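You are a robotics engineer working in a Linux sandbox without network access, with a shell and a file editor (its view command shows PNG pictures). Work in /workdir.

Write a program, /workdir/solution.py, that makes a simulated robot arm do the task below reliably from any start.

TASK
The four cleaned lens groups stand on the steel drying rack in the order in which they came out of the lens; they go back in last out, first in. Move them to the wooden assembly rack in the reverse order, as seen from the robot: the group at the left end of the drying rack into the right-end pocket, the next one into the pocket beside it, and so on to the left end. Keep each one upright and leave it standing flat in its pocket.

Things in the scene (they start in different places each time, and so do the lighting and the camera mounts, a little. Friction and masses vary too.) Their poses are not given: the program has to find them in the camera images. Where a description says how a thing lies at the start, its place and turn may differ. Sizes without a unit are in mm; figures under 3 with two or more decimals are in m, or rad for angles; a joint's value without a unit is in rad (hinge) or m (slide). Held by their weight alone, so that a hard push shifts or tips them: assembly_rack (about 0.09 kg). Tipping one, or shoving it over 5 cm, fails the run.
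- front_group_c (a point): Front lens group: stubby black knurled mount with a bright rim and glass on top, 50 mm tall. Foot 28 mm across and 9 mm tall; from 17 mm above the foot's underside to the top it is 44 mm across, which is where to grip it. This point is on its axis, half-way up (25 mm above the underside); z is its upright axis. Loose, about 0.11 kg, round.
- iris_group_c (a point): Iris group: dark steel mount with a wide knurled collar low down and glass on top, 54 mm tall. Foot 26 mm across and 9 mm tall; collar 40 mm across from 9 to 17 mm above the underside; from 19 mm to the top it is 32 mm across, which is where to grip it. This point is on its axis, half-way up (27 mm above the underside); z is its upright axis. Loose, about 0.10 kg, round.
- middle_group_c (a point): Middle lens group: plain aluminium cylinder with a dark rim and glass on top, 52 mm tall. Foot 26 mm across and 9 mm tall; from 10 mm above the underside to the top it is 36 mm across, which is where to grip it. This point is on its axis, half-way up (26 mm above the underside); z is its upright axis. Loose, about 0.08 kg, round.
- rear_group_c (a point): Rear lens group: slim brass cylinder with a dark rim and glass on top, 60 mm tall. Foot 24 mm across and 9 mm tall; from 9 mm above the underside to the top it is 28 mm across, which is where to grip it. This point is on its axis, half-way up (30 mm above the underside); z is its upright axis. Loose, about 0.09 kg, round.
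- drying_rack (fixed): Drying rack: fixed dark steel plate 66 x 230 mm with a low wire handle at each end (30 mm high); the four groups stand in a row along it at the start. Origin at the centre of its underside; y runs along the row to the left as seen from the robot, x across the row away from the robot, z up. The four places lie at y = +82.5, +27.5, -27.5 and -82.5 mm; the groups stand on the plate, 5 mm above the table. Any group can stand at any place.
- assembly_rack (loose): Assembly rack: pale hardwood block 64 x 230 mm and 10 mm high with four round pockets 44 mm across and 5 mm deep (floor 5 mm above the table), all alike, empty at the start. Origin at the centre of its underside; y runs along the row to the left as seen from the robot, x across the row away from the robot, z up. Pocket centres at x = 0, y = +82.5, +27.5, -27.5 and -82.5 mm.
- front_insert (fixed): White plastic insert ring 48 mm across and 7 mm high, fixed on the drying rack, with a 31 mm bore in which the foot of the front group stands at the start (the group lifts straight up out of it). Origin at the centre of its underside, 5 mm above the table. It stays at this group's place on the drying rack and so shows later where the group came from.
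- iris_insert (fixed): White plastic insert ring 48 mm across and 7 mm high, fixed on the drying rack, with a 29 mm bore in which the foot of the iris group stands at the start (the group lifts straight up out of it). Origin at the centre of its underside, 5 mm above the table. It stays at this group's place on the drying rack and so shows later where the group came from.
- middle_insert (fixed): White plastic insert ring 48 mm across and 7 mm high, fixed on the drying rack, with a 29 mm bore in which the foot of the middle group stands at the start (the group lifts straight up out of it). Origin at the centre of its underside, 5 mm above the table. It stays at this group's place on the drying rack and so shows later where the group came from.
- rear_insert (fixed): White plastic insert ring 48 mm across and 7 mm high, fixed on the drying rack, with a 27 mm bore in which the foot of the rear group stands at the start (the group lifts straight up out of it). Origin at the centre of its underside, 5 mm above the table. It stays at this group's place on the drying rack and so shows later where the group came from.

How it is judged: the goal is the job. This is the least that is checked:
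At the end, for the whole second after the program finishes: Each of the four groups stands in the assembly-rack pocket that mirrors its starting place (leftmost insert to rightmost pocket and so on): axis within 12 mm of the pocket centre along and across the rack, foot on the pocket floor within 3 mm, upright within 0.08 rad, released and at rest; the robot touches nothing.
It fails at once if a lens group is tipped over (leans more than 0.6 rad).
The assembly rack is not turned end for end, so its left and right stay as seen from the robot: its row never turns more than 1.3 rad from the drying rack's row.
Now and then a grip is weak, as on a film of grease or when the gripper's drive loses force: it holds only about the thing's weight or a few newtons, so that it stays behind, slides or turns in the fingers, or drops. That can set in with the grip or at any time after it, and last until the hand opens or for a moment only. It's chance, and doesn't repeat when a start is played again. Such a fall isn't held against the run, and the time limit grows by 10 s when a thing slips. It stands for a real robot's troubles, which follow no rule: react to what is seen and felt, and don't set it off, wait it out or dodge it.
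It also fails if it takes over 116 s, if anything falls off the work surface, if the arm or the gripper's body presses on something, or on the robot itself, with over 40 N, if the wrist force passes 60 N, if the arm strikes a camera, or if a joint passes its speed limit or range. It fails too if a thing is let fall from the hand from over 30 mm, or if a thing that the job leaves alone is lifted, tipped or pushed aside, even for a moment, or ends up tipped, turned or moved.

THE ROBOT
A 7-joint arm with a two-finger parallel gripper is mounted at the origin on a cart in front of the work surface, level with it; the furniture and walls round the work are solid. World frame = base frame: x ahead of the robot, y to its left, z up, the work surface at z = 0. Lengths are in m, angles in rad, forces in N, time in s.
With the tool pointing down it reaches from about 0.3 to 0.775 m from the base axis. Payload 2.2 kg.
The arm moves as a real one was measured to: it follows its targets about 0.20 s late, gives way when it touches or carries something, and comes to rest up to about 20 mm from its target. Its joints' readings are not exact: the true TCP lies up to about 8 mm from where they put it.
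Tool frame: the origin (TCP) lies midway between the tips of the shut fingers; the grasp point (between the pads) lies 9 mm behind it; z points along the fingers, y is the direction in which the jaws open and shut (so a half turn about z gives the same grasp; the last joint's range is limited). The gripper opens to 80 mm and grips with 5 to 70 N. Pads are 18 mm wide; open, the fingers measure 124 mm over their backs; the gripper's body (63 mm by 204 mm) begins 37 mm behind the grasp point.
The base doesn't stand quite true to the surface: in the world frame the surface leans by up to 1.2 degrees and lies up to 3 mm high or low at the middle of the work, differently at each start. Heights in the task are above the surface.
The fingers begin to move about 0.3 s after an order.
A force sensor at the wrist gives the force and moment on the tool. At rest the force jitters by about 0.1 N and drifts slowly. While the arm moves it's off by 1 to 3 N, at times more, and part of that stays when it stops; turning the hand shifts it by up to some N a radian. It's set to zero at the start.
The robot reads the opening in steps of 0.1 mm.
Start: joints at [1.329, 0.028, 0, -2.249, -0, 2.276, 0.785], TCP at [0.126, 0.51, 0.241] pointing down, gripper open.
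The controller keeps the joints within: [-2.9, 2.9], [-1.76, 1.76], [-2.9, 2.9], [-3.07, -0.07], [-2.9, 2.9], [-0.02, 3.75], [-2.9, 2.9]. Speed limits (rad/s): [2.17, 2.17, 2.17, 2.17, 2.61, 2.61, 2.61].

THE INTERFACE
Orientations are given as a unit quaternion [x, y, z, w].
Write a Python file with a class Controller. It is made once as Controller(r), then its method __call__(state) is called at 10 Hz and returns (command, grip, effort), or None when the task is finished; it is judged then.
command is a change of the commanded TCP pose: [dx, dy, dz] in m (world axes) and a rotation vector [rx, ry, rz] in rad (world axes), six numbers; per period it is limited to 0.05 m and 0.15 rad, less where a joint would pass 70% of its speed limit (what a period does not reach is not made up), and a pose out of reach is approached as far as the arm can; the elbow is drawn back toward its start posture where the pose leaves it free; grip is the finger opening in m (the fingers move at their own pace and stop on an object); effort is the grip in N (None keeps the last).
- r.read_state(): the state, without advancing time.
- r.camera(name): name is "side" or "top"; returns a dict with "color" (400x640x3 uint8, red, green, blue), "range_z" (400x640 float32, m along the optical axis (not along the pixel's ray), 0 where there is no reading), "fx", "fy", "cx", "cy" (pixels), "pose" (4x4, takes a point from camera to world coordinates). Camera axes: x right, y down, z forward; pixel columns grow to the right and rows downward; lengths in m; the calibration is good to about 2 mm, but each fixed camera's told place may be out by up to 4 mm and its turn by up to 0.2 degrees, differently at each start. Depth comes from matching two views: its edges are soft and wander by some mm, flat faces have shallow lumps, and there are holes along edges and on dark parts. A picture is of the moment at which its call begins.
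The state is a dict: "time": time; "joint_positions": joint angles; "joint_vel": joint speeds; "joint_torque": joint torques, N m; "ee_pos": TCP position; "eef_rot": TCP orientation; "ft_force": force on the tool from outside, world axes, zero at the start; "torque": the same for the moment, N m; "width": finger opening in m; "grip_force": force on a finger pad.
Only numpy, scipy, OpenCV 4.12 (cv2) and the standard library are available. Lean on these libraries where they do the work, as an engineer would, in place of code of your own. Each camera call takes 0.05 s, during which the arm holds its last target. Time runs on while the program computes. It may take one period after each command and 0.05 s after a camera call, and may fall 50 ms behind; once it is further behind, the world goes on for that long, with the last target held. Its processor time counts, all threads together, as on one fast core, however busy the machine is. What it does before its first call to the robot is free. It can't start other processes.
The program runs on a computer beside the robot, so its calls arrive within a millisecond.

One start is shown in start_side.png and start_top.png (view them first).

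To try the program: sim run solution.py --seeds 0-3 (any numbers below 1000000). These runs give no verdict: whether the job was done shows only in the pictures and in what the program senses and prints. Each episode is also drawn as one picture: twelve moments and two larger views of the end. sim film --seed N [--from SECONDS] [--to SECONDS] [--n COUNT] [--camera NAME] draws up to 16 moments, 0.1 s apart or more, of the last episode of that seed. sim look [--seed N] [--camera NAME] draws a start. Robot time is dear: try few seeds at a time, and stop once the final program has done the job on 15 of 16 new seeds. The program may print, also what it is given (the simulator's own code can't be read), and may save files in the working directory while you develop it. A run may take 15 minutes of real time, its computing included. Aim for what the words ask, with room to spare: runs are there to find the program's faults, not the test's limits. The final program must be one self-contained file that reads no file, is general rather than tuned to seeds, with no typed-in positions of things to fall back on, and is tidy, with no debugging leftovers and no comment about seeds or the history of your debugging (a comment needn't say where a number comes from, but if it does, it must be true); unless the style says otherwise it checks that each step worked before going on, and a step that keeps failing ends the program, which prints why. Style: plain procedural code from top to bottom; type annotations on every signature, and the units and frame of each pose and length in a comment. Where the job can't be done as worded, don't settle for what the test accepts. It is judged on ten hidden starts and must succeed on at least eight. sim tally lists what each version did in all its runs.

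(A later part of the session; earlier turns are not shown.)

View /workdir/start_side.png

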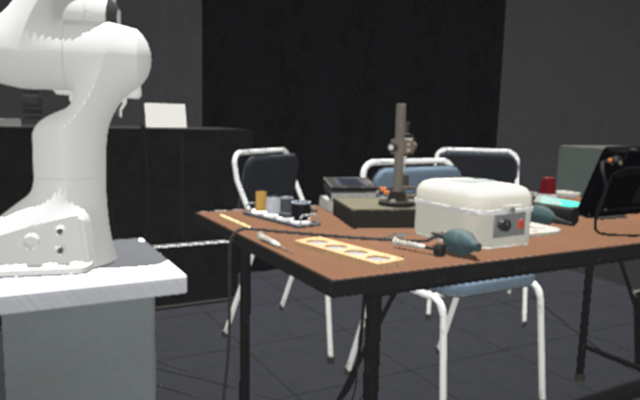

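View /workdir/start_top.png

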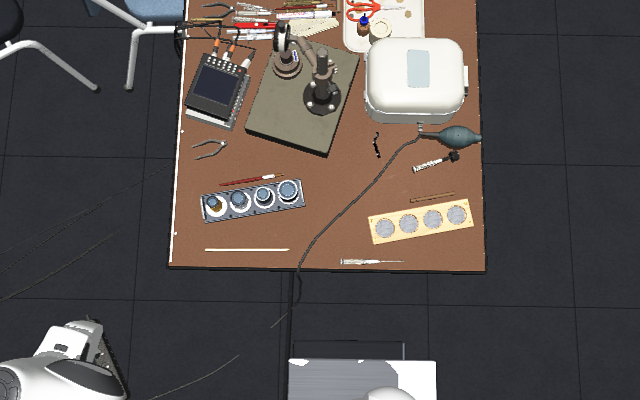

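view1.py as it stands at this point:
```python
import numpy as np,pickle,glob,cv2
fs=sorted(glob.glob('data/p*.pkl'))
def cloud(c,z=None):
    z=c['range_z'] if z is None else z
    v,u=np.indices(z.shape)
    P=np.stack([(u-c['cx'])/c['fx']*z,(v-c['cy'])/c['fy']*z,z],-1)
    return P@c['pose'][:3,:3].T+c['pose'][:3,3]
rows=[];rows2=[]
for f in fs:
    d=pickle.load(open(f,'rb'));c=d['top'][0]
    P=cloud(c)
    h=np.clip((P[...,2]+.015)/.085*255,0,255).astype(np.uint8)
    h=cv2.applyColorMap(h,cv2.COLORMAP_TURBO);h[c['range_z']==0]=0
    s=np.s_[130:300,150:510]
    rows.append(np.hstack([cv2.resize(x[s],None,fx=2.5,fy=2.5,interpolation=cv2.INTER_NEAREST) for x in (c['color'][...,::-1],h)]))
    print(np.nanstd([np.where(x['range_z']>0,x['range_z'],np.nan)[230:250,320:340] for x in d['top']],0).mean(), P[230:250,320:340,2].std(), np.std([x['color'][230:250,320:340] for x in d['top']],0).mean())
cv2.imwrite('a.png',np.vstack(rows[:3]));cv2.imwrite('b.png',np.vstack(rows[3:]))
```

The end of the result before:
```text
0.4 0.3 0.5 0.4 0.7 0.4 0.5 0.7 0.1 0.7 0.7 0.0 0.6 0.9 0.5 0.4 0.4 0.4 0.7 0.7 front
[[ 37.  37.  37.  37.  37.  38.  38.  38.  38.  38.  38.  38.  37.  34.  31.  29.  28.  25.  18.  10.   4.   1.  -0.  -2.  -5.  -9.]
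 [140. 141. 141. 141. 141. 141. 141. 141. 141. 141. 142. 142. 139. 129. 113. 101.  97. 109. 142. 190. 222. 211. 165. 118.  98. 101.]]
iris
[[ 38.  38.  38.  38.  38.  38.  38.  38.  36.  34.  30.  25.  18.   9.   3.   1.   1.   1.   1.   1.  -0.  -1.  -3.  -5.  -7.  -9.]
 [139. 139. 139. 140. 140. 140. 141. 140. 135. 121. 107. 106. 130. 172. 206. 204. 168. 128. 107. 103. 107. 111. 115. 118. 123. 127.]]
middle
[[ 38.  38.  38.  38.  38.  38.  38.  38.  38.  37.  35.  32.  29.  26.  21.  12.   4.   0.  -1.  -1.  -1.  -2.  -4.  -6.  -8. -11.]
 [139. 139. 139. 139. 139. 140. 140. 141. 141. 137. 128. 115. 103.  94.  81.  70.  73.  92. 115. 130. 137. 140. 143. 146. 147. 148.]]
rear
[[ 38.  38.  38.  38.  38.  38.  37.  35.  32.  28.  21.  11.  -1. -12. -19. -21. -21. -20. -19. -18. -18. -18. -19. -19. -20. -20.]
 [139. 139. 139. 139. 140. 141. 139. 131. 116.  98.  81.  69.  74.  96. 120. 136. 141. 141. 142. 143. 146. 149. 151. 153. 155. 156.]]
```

```bash
cd /workdir; cat > solution.py <<'E'
"""Move four lens groups from the drying rack to the assembly rack, in reverse order.

The top camera finds the table, the groups and the pockets. It also sights the dark cap
on the wrist, which ties the arm's readings to what the camera sees. Each group is
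carried low, round the others, and set down by touch; the camera then checks it.

Units are m, rad, N and s. Unless a comment says otherwise, positions are in the table
frame: the world frame as the top camera sees it, levelled so that the table is z = 0.
A "pose" is [x, y, z, yaw]; a hand with yaw 0 points down and opens along x.
"""
from collections import Counter, deque
from collections.abc import Generator
from dataclasses import dataclass, field
from typing import Any, NamedTuple

import cv2
import numpy as np
from scipy import ndimage, sparse
from scipy.optimize import least_squares
from scipy.sparse.csgraph import dijkstra
from scipy.spatial.transform import Rotation

Array = np.ndarray
View = dict[str, Any]  # a camera picture, with its "pose" taking camera to table frame
Command = tuple[Array, float, float]  # TCP step (m, rad, world axes), opening (m), grip (N)
Steps = Generator[Command, None, Any]


class Group(NamedTuple):
    diameter: float  # m, where it is gripped
    height: float  # m, underside to top
    bright_rim: bool


# The things. Groups are listed with the most distinctive tops first.
GROUPS = {
    "front": Group(0.044, 0.050, True),
    "iris": Group(0.032, 0.054, True),
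    "middle": Group(0.036, 0.052, False),
    "rear": Group(0.028, 0.060, False),
}
PLACES = np.array([0.0825, 0.0275, -0.0275, -0.0825])  # m along a rack's row, left to right
FLOOR = 0.005  # m above the table: drying plate and pocket floors
RACK_TOP = 0.010  # m above the table
RACK_HALF = np.array([0.032, 0.115])  # m, across and along a rack's row
POCKET_RADIUS = 0.022  # m
WORK_CENTRE = np.array([0.5, 0.0, 0.0])  # m, middle of the area that is searched
WORK_HALF = (0.2, 0.48)  # m, its half size in x and y

# The robot.
PERIOD = 0.1  # s
HAND_DOWN = Rotation.from_matrix([[0, 1, 0], [1, 0, 0], [0, 0, -1]])  # tool to table at yaw 0
LAG_WEIGHTS = [0.25, 0.35, 0.25, 0.15]  # the arm trails this mix of its last targets, oldest first
CAP_CENTRE = np.array([0.0, 0.0, -0.2945])  # m from the TCP, in the axes of the wrist link
CAP_SLOPE = 0.2  # m of z per m of x, in the same axes
CAP_RADIUS = 0.0333  # m
CAP_DOME = 0.002  # m by which the cap's middle stands above its rim

# The handling.
GRIP_FORCE = 30.0  # N
GRIP_DEPTH = 0.020  # m from a group's top down to the TCP
JAW_GAP = 0.012  # m between each open finger and the group
CARRY_HEIGHT = 0.034  # m, table to the carried foot: a group that slides still clears the racks
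TRAVEL_HEIGHT = 0.090  # m, table to the TCP of the empty hand
TRAVEL_SPEED, CARRY_SPEED, LIFT_SPEED, TOUCH_SPEED = 0.35, 0.12, 0.07, 0.02  # m/s
TOUCH_FORCE = 2.5  # N
MAP_STEP = 0.005  # m, cell of the route map
MAX_TRIES = 4  # for each group


class Failure(Exception):
    """The job can't go on."""


class LostGrip(Exception):
    """The group is not between the fingers."""


@dataclass
class Arm:
    robot: Any
    state: dict[str, Any]
    table: Array = field(default_factory=lambda: np.eye(4))  # table frame to world frame
    targets: deque = field(default_factory=lambda: deque(maxlen=len(LAG_WEIGHTS)))  # poses
    commanded: Array = field(default_factory=lambda: np.zeros(3))  # m, last TCP position sent
    commanded_turn: Rotation = field(default_factory=Rotation.identity)  # tool to table
    trim: Array = field(default_factory=lambda: np.zeros(6))  # m, rad: summed tracking error
    sightings: list[Array] = field(default_factory=list)  # m: TCP reading, and seen minus read
    opening: float = 0.08  # m
    held: str | None = None


@dataclass
class Scene:
    feet: dict[str, Array]  # m, centre of each group's underside
    drying: Array  # pose of the drying rack, at the height of its plate
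    rack: Array  # pose of the assembly rack, at the height of its pocket floors
    ground: Array  # cost of carrying over each cell of the route map


# ---------------------------------------------------------------- geometry

def turn(yaw: float) -> Rotation:
    """Rotation by yaw (rad) about the table's normal."""
    return Rotation.from_euler("z", yaw)


def grid(half: Any, step: float) -> Array:
    """Points (m) at z = 0 round the origin, out to half = (x, y); rows run along x."""
    axes = [np.arange(-round(h / step), round(h / step) + 1) * step for h in half]
    x, y = np.meshgrid(*axes, indexing="ij")
    return np.dstack([x, y, np.zeros_like(x)])


def places(rack: Array) -> Array:
    """The four places (m) of the rack at this pose, left to right."""
    return rack[:3] + PLACES[:, None] * turn(rack[3]).apply([0, 1, 0])


def distance(points: Array, point: Array) -> Array:
    """Horizontal distance (m) of points from a point."""
    return np.linalg.norm(points[..., :2] - point[:2], axis=-1)


# ---------------------------------------------------------------- vision

def look(arm: Arm) -> View:
    """Take a top picture, with the robot's state of the same moment."""
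    arm.state = arm.robot.read_state()
    view = dict(arm.robot.camera("top"))
    view["pose"] = np.linalg.inv(arm.table) @ view["pose"]
    depth = np.where(view["range_z"] > 0, view["range_z"], np.nan)
    row, col = np.indices(depth.shape)
    rays = np.dstack([(col - view["cx"]) / view["fx"], (row - view["cy"]) / view["fy"], np.ones(depth.shape)])
    view["points"] = (rays * depth[..., None]) @ view["pose"][:3, :3].T + view["pose"][:3, 3]  # m
    return view


def sample(view: View, image: Array, points: Array) -> Array:
    """The image's values where a 2-D array of points (m) appears in it."""
    local = (points - view["pose"][:3, 3]) @ view["pose"][:3, :3]  # m, camera frame
    pixels = local[..., :2] / local[..., 2:] * [view["fx"], view["fy"]] + [view["cx"], view["cy"]]
    return cv2.remap(image.astype(np.float32), pixels.astype(np.float32), None, cv2.INTER_LINEAR)


def find_table(view: View) -> Array:
    """Transform (m) from the table frame to the frame of the view's points."""
    points = view["points"].reshape(-1, 3)
    points = points[(abs(points - WORK_CENTRE) < [*WORK_HALF, 0.025]).all(axis=1)][::5]
    if len(points) < 1000:
        raise Failure("the table is not in view")
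    plane = least_squares(lambda p: points[:, :2] @ p[:2] + p[2] - points[:, 2], np.zeros(3),
                          loss="cauchy", f_scale=0.003).x
    table = np.eye(4)
    table[:3, :3] = Rotation.align_vectors([[-plane[0], -plane[1], 1]], [[0, 0, 1]])[0].as_matrix()
    table[2, 3] = plane[2]
    return table


def find_group(view: View, name: str, near: Array, half: Any, others: list[Array]) -> Array | None:
    """Foot (m) of a standing group within half = (x, y) of near and at near's height.

    It is found by the rings on its top: glass, edge of the glass, rim. Feet (m) in others are taken.
    """
    group = GROUPS[name]
    reach = group.diameter / 2 + 0.002  # m, radius of the pattern
    glass = group.diameter / 2 - 0.0037  # m, radius
    radius = np.linalg.norm(grid((reach, reach), 0.001), axis=2, keepdims=True)
    rings = [radius < 0.74 * glass, radius < glass, radius < glass + 0.003]
    shades = [[115, 140], [90, 95], [0, 235 if group.bright_rim else 55]]  # blueness, brightness
    pattern = ndimage.gaussian_filter(np.select(rings, shades, [0, 125]).astype(np.float32), (1, 1, 0))
    top = near + [0, 0, group.height]
    red, green, blue = cv2.split(sample(view, view["color"], top + grid(np.add(half, reach), 0.001)))
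    score = cv2.matchTemplate(np.dstack([3 * (blue - red), green]), pattern, cv2.TM_CCOEFF_NORMED,
                              mask=(radius < reach).astype(np.uint8))
    tops = top + grid(half, 0.001)
    score[~np.isfinite(score) | (abs(sample(view, view["points"][..., 2], tops) - top[2]) > 0.02)] = 0
    for other in others:
        score[distance(tops, other) < 0.025] = 0
    best = np.unravel_index(score.argmax(), score.shape)
    return tops[best] - [0, 0, group.height] if score[best] > 0.7 else None


def find_groups(view: View) -> dict[str, Array]:
    """Feet (m) of all the groups, wherever they stand in the work area."""
    feet: dict[str, Array] = {}
    for name in GROUPS:
        foot = find_group(view, name, WORK_CENTRE + [0, 0, FLOOR], WORK_HALF, list(feet.values()))
        if foot is None:
            raise Failure(f"the {name} group is not seen standing anywhere")
        feet[name] = foot
    return feet


def match_rack(view: View, near: Array, half: Any, yaws: Array, step: float) -> tuple[float, Array]:
    """Best score and pose of the assembly rack within half (m) of near (m), to step (m)."""
    reach = np.round((RACK_HALF + 0.008) / step) * step  # m, half size of the pattern
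    cells = grid(reach, step)
    pocket = np.min([distance(cells, place) for place in places(np.zeros(4))], axis=0) < POCKET_RADIUS
    wood = (abs(cells[..., :2]) < RACK_HALF).all(axis=2)
    shades = [[180, 0], [230, 180]]  # brightness, yellowness
    pattern = np.select([pocket[..., None], wood[..., None]], shades, [100, 90]).astype(np.float32)
    _, green, blue = cv2.split(view["color"].astype(np.float32))
    image = np.dstack([green, 3 * (green - blue)])
    centre = np.array([*near[:2], (FLOOR + RACK_TOP) / 2])
    window, shifts = grid(half + reach, step), grid(half, step)
    matches = []
    for yaw in yaws:
        axes = turn(yaw).as_matrix()
        score = cv2.matchTemplate(sample(view, image, centre + window @ axes.T), pattern, cv2.TM_CCOEFF_NORMED)
        best = np.unravel_index(score.argmax(), score.shape)
        matches.append((score[best], np.array([*(centre + axes @ shifts[best])[:2], FLOOR, yaw])))
    return max(matches, key=lambda match: match[0])


def track_rack(view: View, rack: Array) -> Array | None:
    """Exact pose of the assembly rack, if it is close to the given pose."""
    score, rack = match_rack(view, rack, (0.012, 0.012), rack[3] + np.linspace(-0.06, 0.06, 21), 0.001)
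    return rack if score > 0.4 else None


def find_rack(view: View) -> Array:
    """Pose of the assembly rack, wherever it lies in the work area."""
    rack = track_rack(view, match_rack(view, WORK_CENTRE, (0.36, 0.44), np.linspace(-0.8, 0.8, 21), 0.004)[1])
    if rack is None:
        raise Failure("the assembly rack is not seen")
    return rack


def fit_row(feet: Array) -> Array:
    """Pose of the drying rack from the four feet (m) on it, left to right."""
    along = PLACES @ feet
    rack = np.array([*feet.mean(axis=0), np.arctan2(-along[0], along[1])])
    if np.linalg.norm(places(rack) - feet, axis=1).max() > 0.006:
        raise Failure("the groups do not stand in the drying rack's row")
    return rack


def find_cap(view: View, expected: Array, axes: Array) -> Array | None:
    """Seen minus expected position (m) of the wrist's cap; axes takes wrist link to table frame."""
    angles = np.linspace(0, 2 * np.pi, 60, endpoint=False)
    spokes = np.c_[np.cos(angles), np.sin(angles)]
    radii = CAP_RADIUS + np.arange(-0.015, 0.015, 0.0004)  # m
    plane = np.array([[1, 0, CAP_SLOPE], [0, 1, 0]]) @ axes.T  # cap x, y to table frame
    centre = expected.copy()
    for _ in range(2):
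        local = (view["points"] - centre) @ axes  # m, wrist link axes
        rise = CAP_SLOPE * local[..., 0] - local[..., 2]
        on_cap = (np.hypot(local[..., 0], local[..., 1]) < 0.022) & (abs(rise) < 0.02)
        if on_cap.sum() < 50:
            return None
        centre -= np.median(rise[on_cap]) * axes[:, 2]
        points = centre + CAP_DOME * axes[:, 2] + spokes[:, None] * radii[:, None] @ plane
        slopes = np.gradient(sample(view, view["color"].min(axis=2), points), axis=1)
        rim = (spokes * radii[slopes.argmax(axis=1), None])[slopes.max(axis=1) > 6]  # m, dark to white
        if len(rim) < 20:
            return None
        fit = least_squares(lambda c: distance(rim, c) - CAP_RADIUS, np.median(rim - CAP_RADIUS * rim / np.linalg.norm(rim, axis=1, keepdims=True), axis=0),
                            loss="cauchy", f_scale=0.001)
        centre += fit.x @ plane
    return centre - expected if (abs(fit.fun) < 0.0015).sum() >= 20 else None


# ---------------------------------------------------------------- routes

def map_ground(view: View, drying: Array) -> Array:
    """Cost of carrying over each map cell: least over bare table, far from its edge and tall things."""
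    cells = WORK_CENTRE + grid(WORK_HALF, MAP_STEP)
    points = view["points"].reshape(-1, 3)
    index = (points[:, :2] - cells[0, 0, :2]) / MAP_STEP + 0.5
    inside = ((index >= 0) & (index < cells.shape[:2])).all(axis=1) & (distance(points, drying) > 0.13)
    height = np.full(cells.shape[:2], -1.0)  # m
    np.maximum.at(height, tuple(index[inside].astype(int).T), points[inside, 2])
    table = ndimage.binary_fill_holes(ndimage.median_filter(sample(view, np.nan_to_num(view["points"][..., 2], nan=-1), cells), 3) > -0.03)
    colour = np.log1p(sample(view, view["color"], cells))
    clutter = abs(colour - np.median(colour[table], axis=0)).max(axis=2) > 0.3
    cost = np.ones(cells.shape[:2])
    for hazard, margin, weight in [(clutter, 0.025, 5), (~table, 0.05, 40), (height > 0.025, 0.06, 300), (height > 0.075, 0.13, 300)]:
        if hazard.any():
            cost += weight * np.clip(1 - ndimage.distance_transform_edt(~hazard) * MAP_STEP / margin, 0, 1) ** 2
    return cost


def plan_route(scene: Scene, name: str, goal: Array) -> Array:
    """Cheapest way (x, y in m) for a group to the goal (m), round the other groups and the handles."""
    cells = WORK_CENTRE + grid(WORK_HALF, MAP_STEP)
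    handles = scene.drying[:3] + turn(scene.drying[3]).apply([[x, y, 0] for x in (-0.025, 0, 0.025) for y in (-0.11, 0.11)])
    obstacles = [(foot, 0.085) for other, foot in scene.feet.items() if other != name]  # m: place, berth
    obstacles += [(point, 0.05) for point in handles]
    cost = scene.ground + sum(400 * np.clip(1 - distance(cells, point) / berth, 0, 1) ** 2 for point, berth in obstacles)
    number = np.arange(cost.size).reshape(cost.shape)
    links = [(number[:-1], number[1:]), (number[:, :-1], number[:, 1:]),
             (number[:-1, :-1], number[1:, 1:]), (number[:-1, 1:], number[1:, :-1])]
    first, second = (np.concatenate([link[end].ravel() for link in links]) for end in (0, 1))
    cells, cost = cells.reshape(-1, 3)[:, :2], cost.ravel()
    weights = (cost[first] + cost[second]) * np.linalg.norm(cells[first] - cells[second], axis=1)
    graph = sparse.csr_matrix((weights, (first, second)), shape=(cost.size, cost.size))
    _, onward = dijkstra(graph, directed=False, indices=distance(cells, goal).argmin(), return_predecessors=True)
    route = [distance(cells, scene.feet[name]).argmin()]
    while onward[route[-1]] >= 0:
        route.append(onward[route[-1]])
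    return np.vstack([cells[route[1:-1]], goal[:2]])


def choose_yaw(scene: Scene, name: str) -> float:
    """Hand yaw (rad) for gripping a group: across the nearer rack, or as near to that as leaves room."""
    foot = scene.feet[name]
    square = min(scene.drying, scene.rack, key=lambda rack: distance(rack, foot))[3]
    others = np.array([place for other, place in scene.feet.items() if other != name])
    reach = GROUPS[name].diameter / 2 + JAW_GAP + 0.010  # m from the axis to the middle of a finger
    for yaw in square + np.array(sorted(np.linspace(-1.4, 1.4, 15), key=abs)):
        finger = turn(yaw).apply([reach, 0, 0])
        if min(distance(others, foot + finger).min(), distance(others, foot - finger).min()) > 0.044:
            return yaw
    raise Failure(f"there is no room for the fingers round the {name} group")


# ---------------------------------------------------------------- motion

def read_hand(arm: Arm) -> tuple[Array, Rotation]:
    """TCP position (m) and orientation (tool to table) by the joint readings."""
    axes = arm.table[:3, :3]
    return (arm.state["ee_pos"] - arm.table[:3, 3]) @ axes, Rotation.from_matrix(axes.T) * Rotation.from_quat(arm.state["eef_rot"])


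def reading_error(arm: Arm) -> Array:
    """Seen minus read TCP position (m) here, from the sightings made nearby."""
    if not arm.sightings:
        return np.zeros(3)
    sightings = np.array(arm.sightings)
    weights = 1 / (distance(sightings, read_hand(arm)[0]) ** 2 + 0.04 ** 2)
    return np.average(sightings[:, 3:], axis=0, weights=weights)


def pose_error(arm: Arm, pose: Array) -> Array:
    """Shift (m) and rotation vector (rad) from where the hand is to a pose."""
    position, rotation = read_hand(arm)
    return np.r_[pose[:3] - position - reading_error(arm), (turn(pose[3]) * HAND_DOWN * rotation.inv()).as_rotvec()]


def tick(arm: Arm, pose: Array, feedback: Any = 1.0) -> Steps:
    """Aim at a pose for one period; feedback (0 or 1, for each of six axes) trims out the arm's error."""
    arm.trim += 0.3 * np.multiply(feedback, pose_error(arm, np.average(arm.targets, axis=0, weights=LAG_WEIGHTS)))
    arm.trim = np.clip(arm.trim, -np.repeat([0.03, 0.1], 3), np.repeat([0.03, 0.1], 3))
    position = pose[:3] - reading_error(arm) + arm.trim[:3]
    rotation = Rotation.from_rotvec(arm.trim[3:]) * turn(pose[3]) * HAND_DOWN
    step = np.array([position - arm.commanded, (rotation * arm.commanded_turn.inv()).as_rotvec()])
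    arm.commanded, arm.commanded_turn = position, rotation
    arm.targets.append(np.array(pose))
    yield (step @ arm.table[:3, :3].T).ravel(), arm.opening, GRIP_FORCE
    if arm.held and arm.state["width"] < GROUPS[arm.held].diameter - 0.003:
        raise LostGrip(f"the {arm.held} group slipped out of the fingers")


def move(arm: Arm, poses: Any, speed: float) -> Steps:
    """Go through poses at a speed (m/s), with the ends and corners eased."""
    poses = np.vstack([arm.targets[-1], poses])
    lengths = np.linalg.norm(np.diff(poses, axis=0) * [1, 1, 1, speed], axis=1)  # yaw at up to 1 rad/s
    times = np.r_[0, np.cumsum(lengths)] / speed
    ticks = np.arange(-PERIOD, times[-1] + 3 * PERIOD, PERIOD)
    path = np.column_stack([np.interp(ticks, times, column) for column in poses.T])
    for pose in ndimage.uniform_filter1d(path, 5, axis=0, mode="nearest"):
        yield from tick(arm, pose)


def settle(arm: Arm, tolerance: float) -> Steps:
    """Hold the target until the hand rests within tolerance (m) of it sideways."""
    good = 0
    for _ in range(30):
        yield from tick(arm, arm.targets[-1])
        error = pose_error(arm, arm.targets[-1])
        close = np.hypot(*error[:2]) < tolerance and abs(error[2]) < 0.003 and np.hypot(*error[3:5]) < 0.015
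        good = good + 1 if close else 0
        if good == 3:
            return
    if np.linalg.norm(error[:3]) > 0.005:
        raise Failure("the arm does not reach its target")


def travel(arm: Arm, pose: Array) -> Steps:
    """Lift the empty hand over the groups and swing it round the base to a pose."""
    start = arm.targets[-1].copy()
    if start[2] < TRAVEL_HEIGHT:
        start[2] = TRAVEL_HEIGHT
        yield from move(arm, start, 2 * LIFT_SPEED)
    ends = [[np.hypot(*end[:2]), np.arctan2(end[1], end[0]), *end[2:]] for end in (start, pose)]
    radius, bearing, height, yaw = np.linspace(*ends, 12).T
    yield from move(arm, np.c_[radius * np.cos(bearing), radius * np.sin(bearing), height, yaw], TRAVEL_SPEED)


def sight_hand(arm: Arm) -> Steps:
    """Measure with the camera how far the hand is from where the joint readings put it."""
    for _ in range(4):
        yield from tick(arm, arm.targets[-1])
        yield from tick(arm, arm.targets[-1])
        view = look(arm)
        position, rotation = read_hand(arm)
        axes = (rotation * turn(np.pi / 4 - arm.state["joint_positions"][6])).as_matrix()  # wrist link to table
        error = find_cap(view, position + axes @ CAP_CENTRE, axes)
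        if error is not None and np.linalg.norm(error) < 0.02:
            arm.sightings.append(np.r_[position, error])
            return
    raise Failure("the camera does not find the wrist")


def work_fingers(arm: Arm, opening: float) -> Steps:
    """Send the fingers to an opening (m) and wait, the arm yielding, until they have moved and stopped."""
    arm.opening = opening
    widths = [arm.state["width"]]  # m
    for _ in range(25):
        yield from tick(arm, arm.targets[-1], feedback=0)
        widths.append(arm.state["width"])
        if len(widths) > 6 and np.ptp(widths[-3:]) < 0.0003:
            return


def upward_force(arm: Arm) -> Steps:
    """Rest for a moment and return the mean upward force (N) on the hand."""
    forces = []
    for _ in range(3):
        yield from tick(arm, arm.targets[-1], feedback=0)
        forces.append(arm.state["ft_force"][2])
    return np.mean(forces)


# ---------------------------------------------------------------- the job

def above(scene: Scene, name: str) -> Array:
    """Pose of the empty hand over a group."""
    return np.array([*scene.feet[name][:2], TRAVEL_HEIGHT, choose_yaw(scene, name)])


def pick(arm: Arm, scene: Scene, name: str) -> Steps:
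    """Grip a group and lift it to carrying height; return the TCP's height (m) over its foot."""
    group, foot, pose = GROUPS[name], scene.feet[name], above(scene, name)
    arm.opening = group.diameter + 2 * JAW_GAP
    if np.linalg.norm(pose - arm.targets[-1]) > 0.001:
        yield from travel(arm, pose)
    yield from sight_hand(arm)
    yield from settle(arm, 0.003)
    pose[2] = foot[2] + group.height - GRIP_DEPTH
    yield from move(arm, pose, LIFT_SPEED)
    yield from settle(arm, 0.0012)
    yield from work_fingers(arm, 0.0)
    if abs(arm.state["width"] - group.diameter) > 0.0025:
        raise LostGrip(f"the fingers closed to {arm.state['width'] * 1000:.1f} mm on the {name} group")
    arm.held = name
    grip_height = pose[2] - pose_error(arm, pose)[2] - foot[2]
    pose[2] = CARRY_HEIGHT + grip_height
    yield from move(arm, pose, LIFT_SPEED)
    yield from settle(arm, 0.004)
    return grip_height


def carry(arm: Arm, scene: Scene, name: str, goal: Array) -> Steps:
    """Carry the held group level to over the goal (m) and line it up there."""
    route = plan_route(scene, name, goal)
    height, yaw = arm.targets[-1][2:]
    yaws = np.linspace(yaw, scene.rack[3], len(route) + 1)[1:]
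    yield from move(arm, np.c_[route, np.full(len(route), height), yaws], CARRY_SPEED)
    yield from sight_hand(arm)
    yield from settle(arm, 0.0012)


def set_down(arm: Arm, height: float) -> Steps:
    """Lower the held group until it bears; return by how much (m) the TCP stopped above height (m)."""
    free = yield from upward_force(arm)
    pose = arm.targets[-1].copy()
    while pose[2] > height - 0.025:
        pose[2] -= TOUCH_SPEED * PERIOD
        yield from tick(arm, pose, feedback=[1, 1, 0, 1, 1, 1])
        pressing = arm.state["ft_force"][2] - free > TOUCH_FORCE
        if pressing:
            pressing = (yield from upward_force(arm)) - free > TOUCH_FORCE
        early = pose[2] - pose_error(arm, pose)[2] - height
        if pressing or early < -0.007:
            break
    return early


def let_go(arm: Arm, name: str) -> Steps:
    """Open the fingers clear of a group and take any pressure off the arm's target."""
    arm.held = None
    yield from work_fingers(arm, GROUPS[name].diameter + 2 * JAW_GAP)
    if arm.state["width"] < GROUPS[name].diameter + JAW_GAP:
        raise Failure("the fingers do not open")


def survey(arm: Arm, scene: Scene, lookout: Array) -> Steps:
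    """Withdraw to the lookout pose and find the assembly rack and every group afresh."""
    yield from travel(arm, lookout)
    yield from settle(arm, 0.01)
    view = look(arm)
    scene.rack, scene.feet = find_rack(view), find_groups(view)


def check_rack(arm: Arm, scene: Scene, names: list[str]) -> bool:
    """Update the assembly rack and the named groups; False if one is not where it was left."""
    view = look(arm)
    rack = track_rack(view, scene.rack)
    feet = {name: find_group(view, name, scene.feet[name], (0.015, 0.015), []) for name in names}
    if rack is None or any(foot is None for foot in feet.values()):
        return False
    scene.rack = rack
    scene.feet.update(feet)
    return True


def do_job(arm: Arm) -> Steps:
    """Survey the table, then move and check one group after another."""
    arm.table = find_table(look(arm))
    view = look(arm)
    feet = find_groups(view)
    row = sorted(feet, key=lambda name: -feet[name][1])
    drying = fit_row(np.array([feet[name] for name in row]))
    scene = Scene(feet, drying, find_rack(view), map_ground(view, drying))
    pocket = {name: len(row) - 1 - place for place, name in enumerate(row)}
    order = sorted(row, key=lambda name: -distance(feet[name], scene.rack))  # far pockets fill first

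    arm.commanded, arm.commanded_turn = read_hand(arm)
    lookout = np.r_[arm.commanded, (arm.commanded_turn * HAND_DOWN.inv()).as_rotvec()[2]]  # start pose
    arm.targets.extend([lookout] * len(LAG_WEIGHTS))

    seated: list[str] = []
    tries: Counter[str] = Counter()
    while waiting := [name for name in order if name not in seated]:
        name = waiting[0]
        tries[name] += 1
        if tries[name] > MAX_TRIES:
            raise Failure(f"the {name} group is not seated after {MAX_TRIES} tries")
        goal = places(scene.rack)[pocket[name]]
        try:
            grip_height = yield from pick(arm, scene, name)
            yield from carry(arm, scene, name, goal)
            early = yield from set_down(arm, goal[2] + grip_height)
        except LostGrip as trouble:
            print(trouble)
            yield from let_go(arm, name)
            yield from survey(arm, scene, lookout)
        else:
            yield from let_go(arm, name)
            scene.feet[name] = goal
            seated.append(name)
            yield from travel(arm, above(scene, waiting[1]) if waiting[1:] else np.r_[drying[:2], TRAVEL_HEIGHT, drying[3]])
            if not check_rack(arm, scene, seated):
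                yield from survey(arm, scene, lookout)
        pockets = places(scene.rack)
        seated = [name for name in seated if distance(scene.feet[name], pockets[pocket[name]]) < 0.008]
    print("all four groups stand in their pockets")


class Controller:
    def __init__(self, r: Any) -> None:
        self.arm = Arm(r, r.read_state())
        self.steps = do_job(self.arm)

    def __call__(self, state: dict[str, Any]) -> Command | None:
        self.arm.state = state
        try:
            return next(self.steps, None)
        except Failure as failure:
            print(f"stopped: {failure}")
            return None
E
cat > devtail.py <<'E'

# ======== development logging ========
import pickle as _pk, os as _os, time as _tm
_L={'ticks':[],'views':[],'ev':[]}
_A=[None]
def _p(*a):
    print(f"{_A[0].state['time']:.1f}",*a); _L['ev'].append((_A[0].state['time'],a))
def _mm(x): return np.round(np.asarray(x)*1e3,1)
_look=look
def look(arm):
    v=_look(arm); _L['views'].append((arm.state,{k:v[k] for k in v if k!='points'},arm.table)); return v
def _wrap(n,after):
    f=globals()[n]
    def g(*a,**k):
        r=yield from f(*a,**k); after(r,*a); return r
    globals()[n]=g
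_wrap('sight_hand',lambda r,arm:_p('sight',_mm(arm.sightings[-1])))
_wrap('work_fingers',lambda r,arm,o:o==0 and _p('grip w',_mm(arm.state['width']),round(arm.state['grip_force'],1),'err',_mm(pose_error(arm,arm.targets[-1])),arm.state['ft_force'].round(1)))
_wrap('set_down',lambda r,arm,*a:_p('down',arm.held,'early',_mm(r if np.isscalar(r) else r[0]),'err',_mm(pose_error(arm,arm.targets[-1])),arm.state['ft_force'].round(1)))
_wrap('survey',lambda r,arm,sc,*a:_p('survey',{k:_mm(v) for k,v in sc.feet.items()},sc.rack.round(4)))
_cr=check_rack
def check_rack(arm,scene,names):
    old=scene.rack.copy(); ok=_cr(arm,scene,names); P=places(scene.rack); _L['scene']=dict(vars(scene))
    _p('check',ok,'rack moved',_mm(scene.rack-old),{n:_mm(scene.feet[n]-P[distance(P,scene.feet[n]).argmin()])[:2].tolist() for n in names}); return ok
_C=Controller
class Controller(_C):
    def __call__(s,state):
        _A[0]=s.arm
        out=super().__call__(state)
        a=s.arm
        if a.targets: _L['ticks'].append((state,a.targets[-1].copy(),pose_error(a,np.average(a.targets,axis=0,weights=LAG_WEIGHTS)),a.trim.copy(),a.held,a.opening))
        if out is None:
            _L['side']=a.robot.camera('side')
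            fn=f'/workdir/data/r{int(_tm.time())%100000}_{_os.getpid()}.pkl';_pk.dump(_L,open(fn,'wb'));print(fn)
        return out
E
cat > t3.py <<'E'
from solution import *
import pickle,glob,time
np.set_printoptions(suppress=True,linewidth=200,precision=3)
class R:
    def __init__(s,d): s.d=d
    def read_state(s): return s.d['state']
    def camera(s,n): return s.d[n][0]
ims=[]
for f in sorted(glob.glob('data/p*.pkl')):
    d=pickle.load(open(f,'rb'));t=time.process_time()
    arm=Arm(R(d),d['state']);arm.table=find_table(look(arm));v=look(arm)
    feet=find_groups(v);t1=time.process_time();row=sorted(feet,key=lambda n:-feet[n][1]);dr=fit_row(np.array([feet[n] for n in row]))
    sc=Scene(feet,dr,find_rack(v),map_ground(v,dr));t2=time.process_time()
    s=match_rack(v,sc.rack,(.012,.012),[sc.rack[3]],.001)[0]
    cells=WORK_CENTRE+grid(WORK_HALF,.0016)
    im=np.ascontiguousarray(sample(v,v['color'],cells+[0,0,.005])[::-1,::-1,::-1].astype(np.uint8))
    px=lambda p:((cells[-1,-1,:2]-p[...,:2])/.0016)[...,::-1].round().astype(np.int32)
    P=places(sc.rack);cl=[]
    for n,col in zip(sorted(row,key=lambda n:-distance(feet[n],sc.rack)),[(0,0,255),(0,255,0),(255,0,0),(255,255,0)]):
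        g=P[3-row.index(n)];rt=plan_route(sc,n,g);cv2.polylines(im,[px(rt)],False,col);cv2.circle(im,tuple(px(g)),14,col)
        cl.append((round(min(distance(rt,sc.feet[o]).min() for o in row if o!=n),3),round(np.linalg.norm(np.diff(rt,axis=0),axis=1).sum(),2)));sc.feet[n]=g
    print(f,row,sc.rack,round(s,2),round(t1-t,2),round(t2-t1,2),np.array(cl).T.tolist())
    ims.append(im)
while len(ims)%3: ims.append(ims[0]*0)
cv2.imwrite('a.png',np.vstack([np.hstack(ims[i:i+3]) for i in range(0,len(ims),3)]))
E
python3 t3.py
```

View /workdir/a.png

```text
data/p0_861.pkl ['iris', 'front', 'rear', 'middle'] [0.515 0.233 0.005 0.148] 0.9 0.77 0.24 [[0.049, 0.055, 0.055, 0.055], [0.65, 0.56, 0.44, 0.27]]
data/p10_1153.pkl ['rear', 'iris', 'front', 'middle'] [ 0.481 -0.145  0.005  0.278] 0.91 0.74 0.22 [[0.048, 0.055, 0.055, 0.055], [0.75, 0.69, 0.57, 0.4]]
data/p11_1156.pkl ['rear', 'front', 'middle', 'iris'] [ 0.402 -0.107  0.005  0.062] 0.89 0.69 0.22 [[0.044, 0.055, 0.055, 0.055], [0.68, 0.64, 0.52, 0.33]]
data/p12_1169.pkl ['front', 'iris', 'middle', 'rear'] [0.488 0.298 0.005 0.05 ] 0.92 0.68 0.21 [[0.046, 0.055, 0.055, 0.055], [0.73, 0.7, 0.56, 0.39]]
data/p13_1175.pkl ['front', 'middle', 'iris', 'rear'] [0.519 0.269 0.005 0.246] 0.91 0.68 0.21 [[0.048, 0.055, 0.055, 0.055], [0.67, 0.57, 0.46, 0.32]]
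data/p14_1172.pkl ['front', 'iris', 'middle', 'rear'] [0.51  0.299 0.005 0.018] 0.91 0.65 0.22 [[0.046, 0.055, 0.055, 0.055], [0.72, 0.69, 0.55, 0.38]]
data/p15_1204.pkl ['front', 'iris', 'middle', 'rear'] [ 0.479 -0.134  0.005  0.21 ] 0.91 0.66 0.21 [[0.046, 0.055, 0.055, 0.055], [0.72, 0.63, 0.52, 0.38]]
data/p16_1196.pkl ['middle', 'rear', 'iris', 'front'] [0.487 0.207 0.005 0.284] 0.9 0.66 0.21 [[0.044, 0.055, 0.055, 0.055], [0.67, 0.61, 0.45, 0.31]]
data/p17_1193.pkl ['middle', 'front', 'rear', 'iris'] [ 0.464 -0.119  0.005  0.13 ] 0.88 0.67 0.21 [[0.045, 0.055, 0.055, 0.055], [0.69, 0.61, 0.51, 0.37]]
data/p18_1213.pkl ['iris', 'front', 'rear', 'middle'] [0.521 0.303 0.005 0.202] 0.92 0.72 0.21 [[0.044, 0.055, 0.055, 0.055], [0.74, 0.64, 0.55, 0.42]]
data/p19_1226.pkl ['rear', 'iris', 'front', 'middle'] [0.514 0.291 0.005 0.19 ] 0.92 0.71 0.22 [[0.044, 0.055, 0.055, 0.055], [0.72, 0.64, 0.53, 0.38]]
data/p1_858.pkl ['front', 'middle', 'iris', 'rear'] [ 0.464 -0.148  0.005  0.24 ] 0.91 0.64 0.21 [[0.045, 0.055, 0.055, 0.055], [0.68, 0.57, 0.47, 0.29]]
data/p2_866.pkl ['front', 'rear', 'iris', 'middle'] [0.482 0.265 0.005 0.068] 0.84 0.65 0.2 [[0.045, 0.055, 0.055, 0.055], [0.71, 0.64, 0.55, 0.35]]
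data/p3_863.pkl ['middle', 'front', 'rear', 'iris'] [ 0.488 -0.133  0.005  0.036] 0.9 0.65 0.21 [[0.045, 0.055, 0.055, 0.055], [0.68, 0.6, 0.5, 0.36]]
data/p4_896.pkl ['rear', 'middle', 'iris', 'front'] [ 0.443 -0.109  0.005  0.068] 0.83 0.64 0.2 [[0.047, 0.055, 0.055, 0.055], [0.61, 0.53, 0.43, 0.28]]
data/p5_899.pkl ['middle', 'rear', 'iris', 'front'] [0.503 0.276 0.005 0.03 ] 0.79 0.67 0.2 [[0.047, 0.055, 0.055, 0.055], [0.73, 0.63, 0.51, 0.34]]
data/p6_1122.pkl ['front', 'iris', 'rear', 'middle'] [ 0.474 -0.129  0.005  0.124] 0.9 0.64 0.2 [[0.044, 0.055, 0.055, 0.055], [0.6, 0.53, 0.41, 0.27]]
data/p7_1123.pkl ['iris', 'rear', 'front', 'middle'] [0.525 0.296 0.005 0.276] 0.88 0.67 0.21 [[0.045, 0.055, 0.055, 0.055], [0.69, 0.64, 0.5, 0.36]]
data/p8_1125.pkl ['front', 'middle', 'rear', 'iris'] [0.534 0.306 0.005 0.302] 0.88 0.66 0.2 [[0.048, 0.055, 0.055, 0.055], [0.71, 0.64, 0.51, 0.38]]
data/p9_1121.pkl ['front', 'iris', 'middle', 'rear'] [ 0.492 -0.134  0.005  0.13 ] 0.7 0.64 0.19 [[0.047, 0.055, 0.055, 0.055], [0.73, 0.64, 0.51, 0.38]]
```

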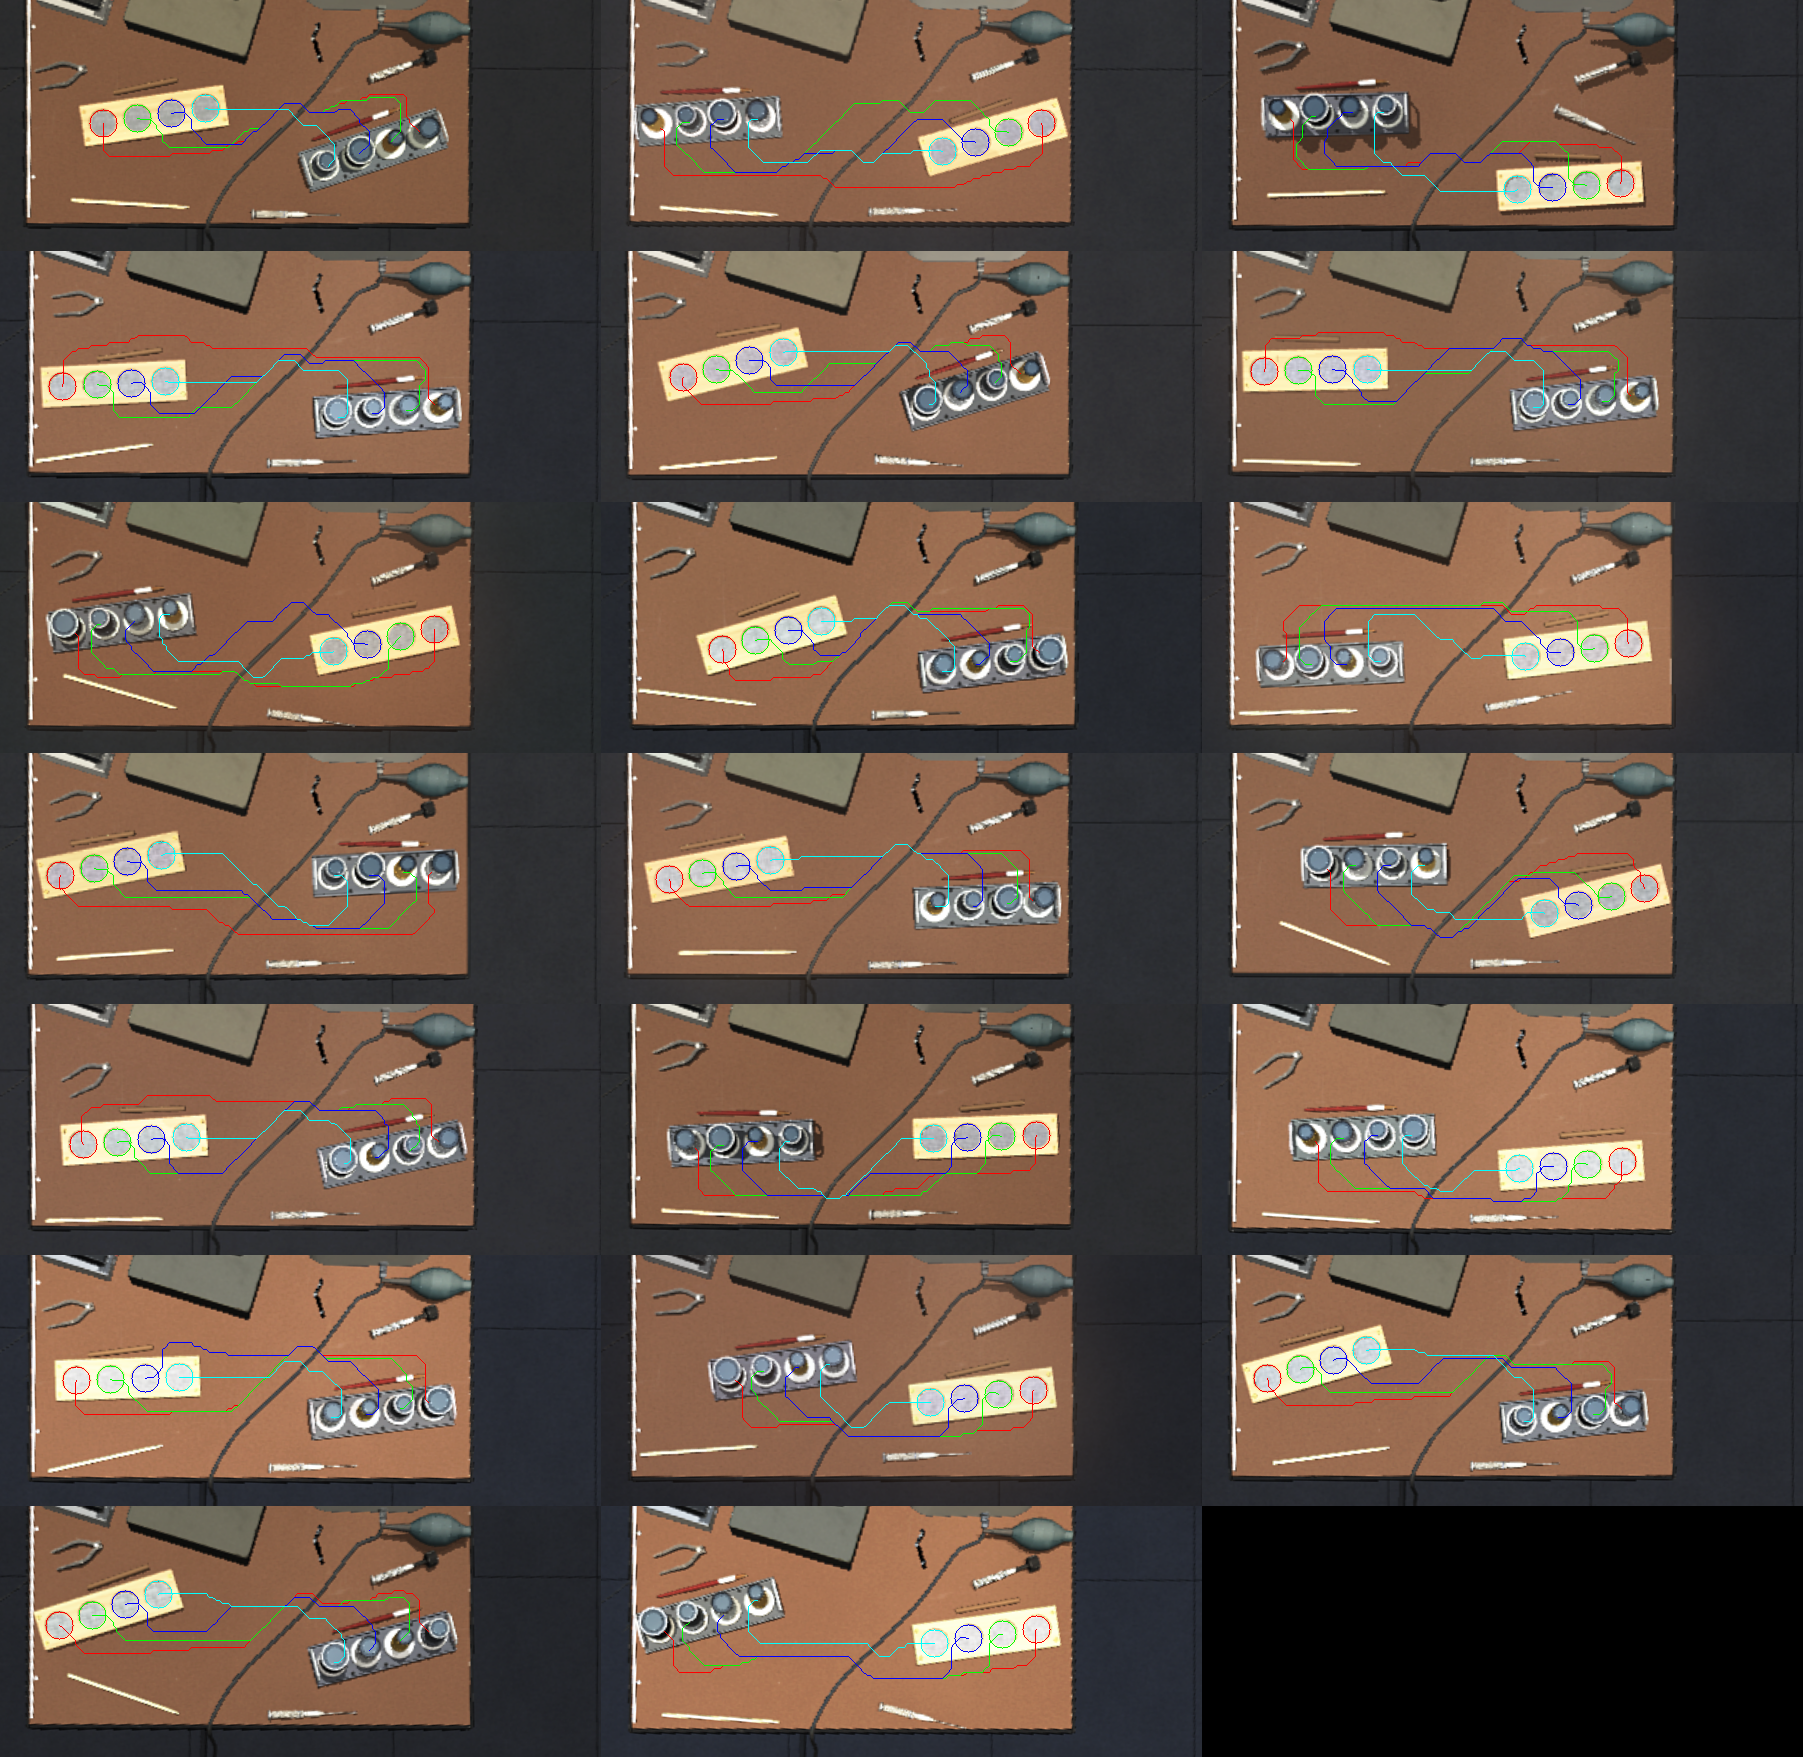

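```bash
cd /workdir; python3 - <<'E'
s=open('solution.py').read()
a=s.index("    obstacles = [(foot, 0.085)");b=s.index("    number = np.arange(cost.size)")
s=s[:a]+'''    to_handle = np.min([distance(cells, point) for point in handles], axis=0)  # m
    to_group = np.min([distance(cells, foot) for other, foot in scene.feet.items() if other != name], axis=0)  # m
    cost = (scene.ground + 200 * nearness(to_handle, 0.045)
            + 200 * nearness(to_group, 0.085) + 20000 * nearness(to_group, 0.058))
'''+s[b:]
s=s.replace("weight * np.clip(1 - ndimage.distance_transform_edt(~hazard) * MAP_STEP / margin, 0, 1) ** 2","weight * nearness(ndimage.distance_transform_edt(~hazard) * MAP_STEP, margin)")
s=s.replace('''def map_ground(''','''def nearness(gap: Array, margin: float) -> Array:
    """1 at no gap (m), falling smoothly to 0 at the margin (m)."""
    return np.clip(1 - gap / margin, 0, 1) ** 2


def map_ground(''')
open('solution.py','w').write(s)
E
python3 t3.py | cut -d' ' -f1,12- | awk '{print $1, $(NF-7),$(NF-6),$(NF-5),$(NF-4)}'; cat solution.py devtail.py > dev.py; sim run dev.py --seeds 0-1
```

```text
data/p0_861.pkl [[0.057, 0.055, 0.055, 0.055],
data/p10_1153.pkl [[0.056, 0.055, 0.055, 0.055],
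data/p11_1156.pkl [[0.057, 0.055, 0.055, 0.055],
data/p12_1169.pkl [[0.057, 0.055, 0.055, 0.055],
data/p13_1175.pkl [[0.055, 0.055, 0.055, 0.055],
data/p14_1172.pkl [[0.055, 0.055, 0.055, 0.055],
data/p15_1204.pkl [[0.057, 0.055, 0.055, 0.055],
data/p16_1196.pkl [[0.055, 0.055, 0.055, 0.055],
data/p17_1193.pkl [[0.058, 0.055, 0.055, 0.055],
data/p18_1213.pkl [[0.058, 0.055, 0.055, 0.055],
data/p19_1226.pkl [[0.057, 0.055, 0.055, 0.055],
data/p1_858.pkl [[0.057, 0.055, 0.055, 0.055],
data/p2_866.pkl [[0.055, 0.055, 0.055, 0.055],
data/p3_863.pkl [[0.058, 0.055, 0.055, 0.055],
data/p4_896.pkl [[0.056, 0.055, 0.055, 0.055],
data/p5_899.pkl [[0.055, 0.055, 0.055, 0.055],
data/p6_1122.pkl [[0.055, 0.055, 0.055, 0.055],
data/p7_1123.pkl [[0.056, 0.055, 0.055, 0.055],
data/p8_1125.pkl [[0.057, 0.055, 0.055, 0.055],
data/p9_1121.pkl [[0.055, 0.055, 0.055, 0.055],
seed 0: ran (96.42 s, 2.77 s of it while the program computed)
  peaks (forces smoothed over 0.04 s; joint_speed as a share of its limit): {'wrist_N': 4.29, 'joint_speed': 0.41}
  printed:
    3.1 sight [521.  286.2  87.4   2.8  -2.8  -0.9]
    8.4 grip w 43.9 29.7 err [-1.   1.4 -3.6 -0.8  2.3  1. ] [ 0.9  0.1 -0.8]
    16.4 sight [ 4.801e+02 -2.235e+02  6.860e+01 -2.000e-01 -7.000e-01 -6.000e-01]
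    22.4 down front early -2.3 err [ -1.4   1.  -16.7   1.2   1.8   0.5] [-3.2  0.7  4.2]
    26.1 check True rack moved [ 0.2 -1.   0.   6. ] {'front': [0.3, 4.9]}
    26.4 sight [515.  235.3  91.7   2.9  -2.3  -1. ]
    31.4 grip w 35.9 29.3 err [-1.   1.2 -2.9 -1.1  6.1  0.6] [ 1.3  0.3 -0.8]
    38.4 sight [ 4.674e+02 -1.742e+02  7.290e+01  1.000e-01 -8.000e-01  1.000e-01]
    44.0 down middle early -1.6 err [-1.3  0.7 -7.4  1.   2.4  0.3] [-2.8  0.5  3. ]
    47.3 check True rack moved [0. 0. 0. 0.] {'front': [0.3, 4.9], 'middle': [0.0, 4.0]}
    47.6 sight [519.1 178.   89.3   2.   -2.4   0.9]
    52.3 grip w 31.9 29.3 err [-1.   0.8 -2.9  0.4  3.2 -0.2] [ 0.5 -0.  -1.2]
    58.4 sight [ 4.527e+02 -1.202e+02  7.530e+01  7.000e-01 -1.100e+00 -3.000e-01]
    64.3 down iris early -2.8 err [ -1.6   0.7 -12.2   0.9   2.3   0.6] [-2.6  0.3  2.9]
    67.3 check False rack moved [0. 0. 0. 0.] {'front': [0.3, 4.9], 'middle': [0.0, 4.0], 'iris': [0.0, 0.0]}
    70.2 survey {'front': array([ 485., -224.,    5.]), 'iris': array([ 458., -119.,    5.]), 'middle': array([ 471., -171.,    5.]), 'rear': array([522., 121.,   5.])} [ 0.4643 -0.1488  0.005   0.246 ]
    73.5 sight [ 5.182e+02  1.219e+02  8.740e+01  2.100e+00 -2.300e+00 -5.000e-01]
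    79.4 grip w 28.1 28.9 err [ 0.   0.6 -2.  -0.2  0.3  0.3] [ 0.5  0.3 -0.7]
    84.0 sight [ 4.473e+02 -6.890e+01  7.300e+01  1.000e+00 -1.500e+00 -2.000e-01]
    88.7 down rear early -1.9 err [ -1.7   0.5 -13.1   0.7   2.8   2.2] [-2.6  0.2  2.8]
    91.8 check False rack moved [0. 0. 0. 0.] {'front': [0.6, 4.8], 'middle': [-0.0, 4.4], 'iris': [0.4, 3.1], 'rear': [0.0, 0.0]}
    94.2 survey {'front': array([ 485., -224.,    5.]), 'iris': array([ 458., -119.,    5.]), 'middle': array([ 471., -171.,    5.]), 'rear': array([446., -66.,   5.])} [ 0.4646 -0.1497  0.005   0.246 ]
    all four groups stand in their pockets
    /workdir/data/r14863_1339.pkl
seed 1: ran (30.5 s, 1.65 s of it while the program computed)
  peaks (forces smoothed over 0.04 s; joint_speed as a share of its limit): {'wrist_N': 3.72, 'joint_speed': 0.42}
  printed:
    4.4 sight [ 482.5 -192.2   89.1   -3.4    1.7   -8.2]
    9.7 grip w 35.4 30.0 err [ 1.2 -1.6 -1.5 -2.2 -1.2 -0.6] [ 1.7  1.2 -0.6]
    17.4 sight [509.4 314.2  72.4  -0.7   1.9  -7.6]
    21.6 down middle early 0.4 err [ -1.7  -1.  -17.4  -1.3   3.3  -0.6] [-0.1 -0.   3.4]
    25.2 check False rack moved [0. 0. 0. 0.] {'middle': [0.0, 0.0]}
    stopped: the middle group is not seen standing anywhere
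    /workdir/data/r14806_1340.pkl
seed 0 drawn, picture: /workdir/pics/film_23_0.png
seed 1 drawn, picture: /workdir/pics/film_23_1.png
2 run
```

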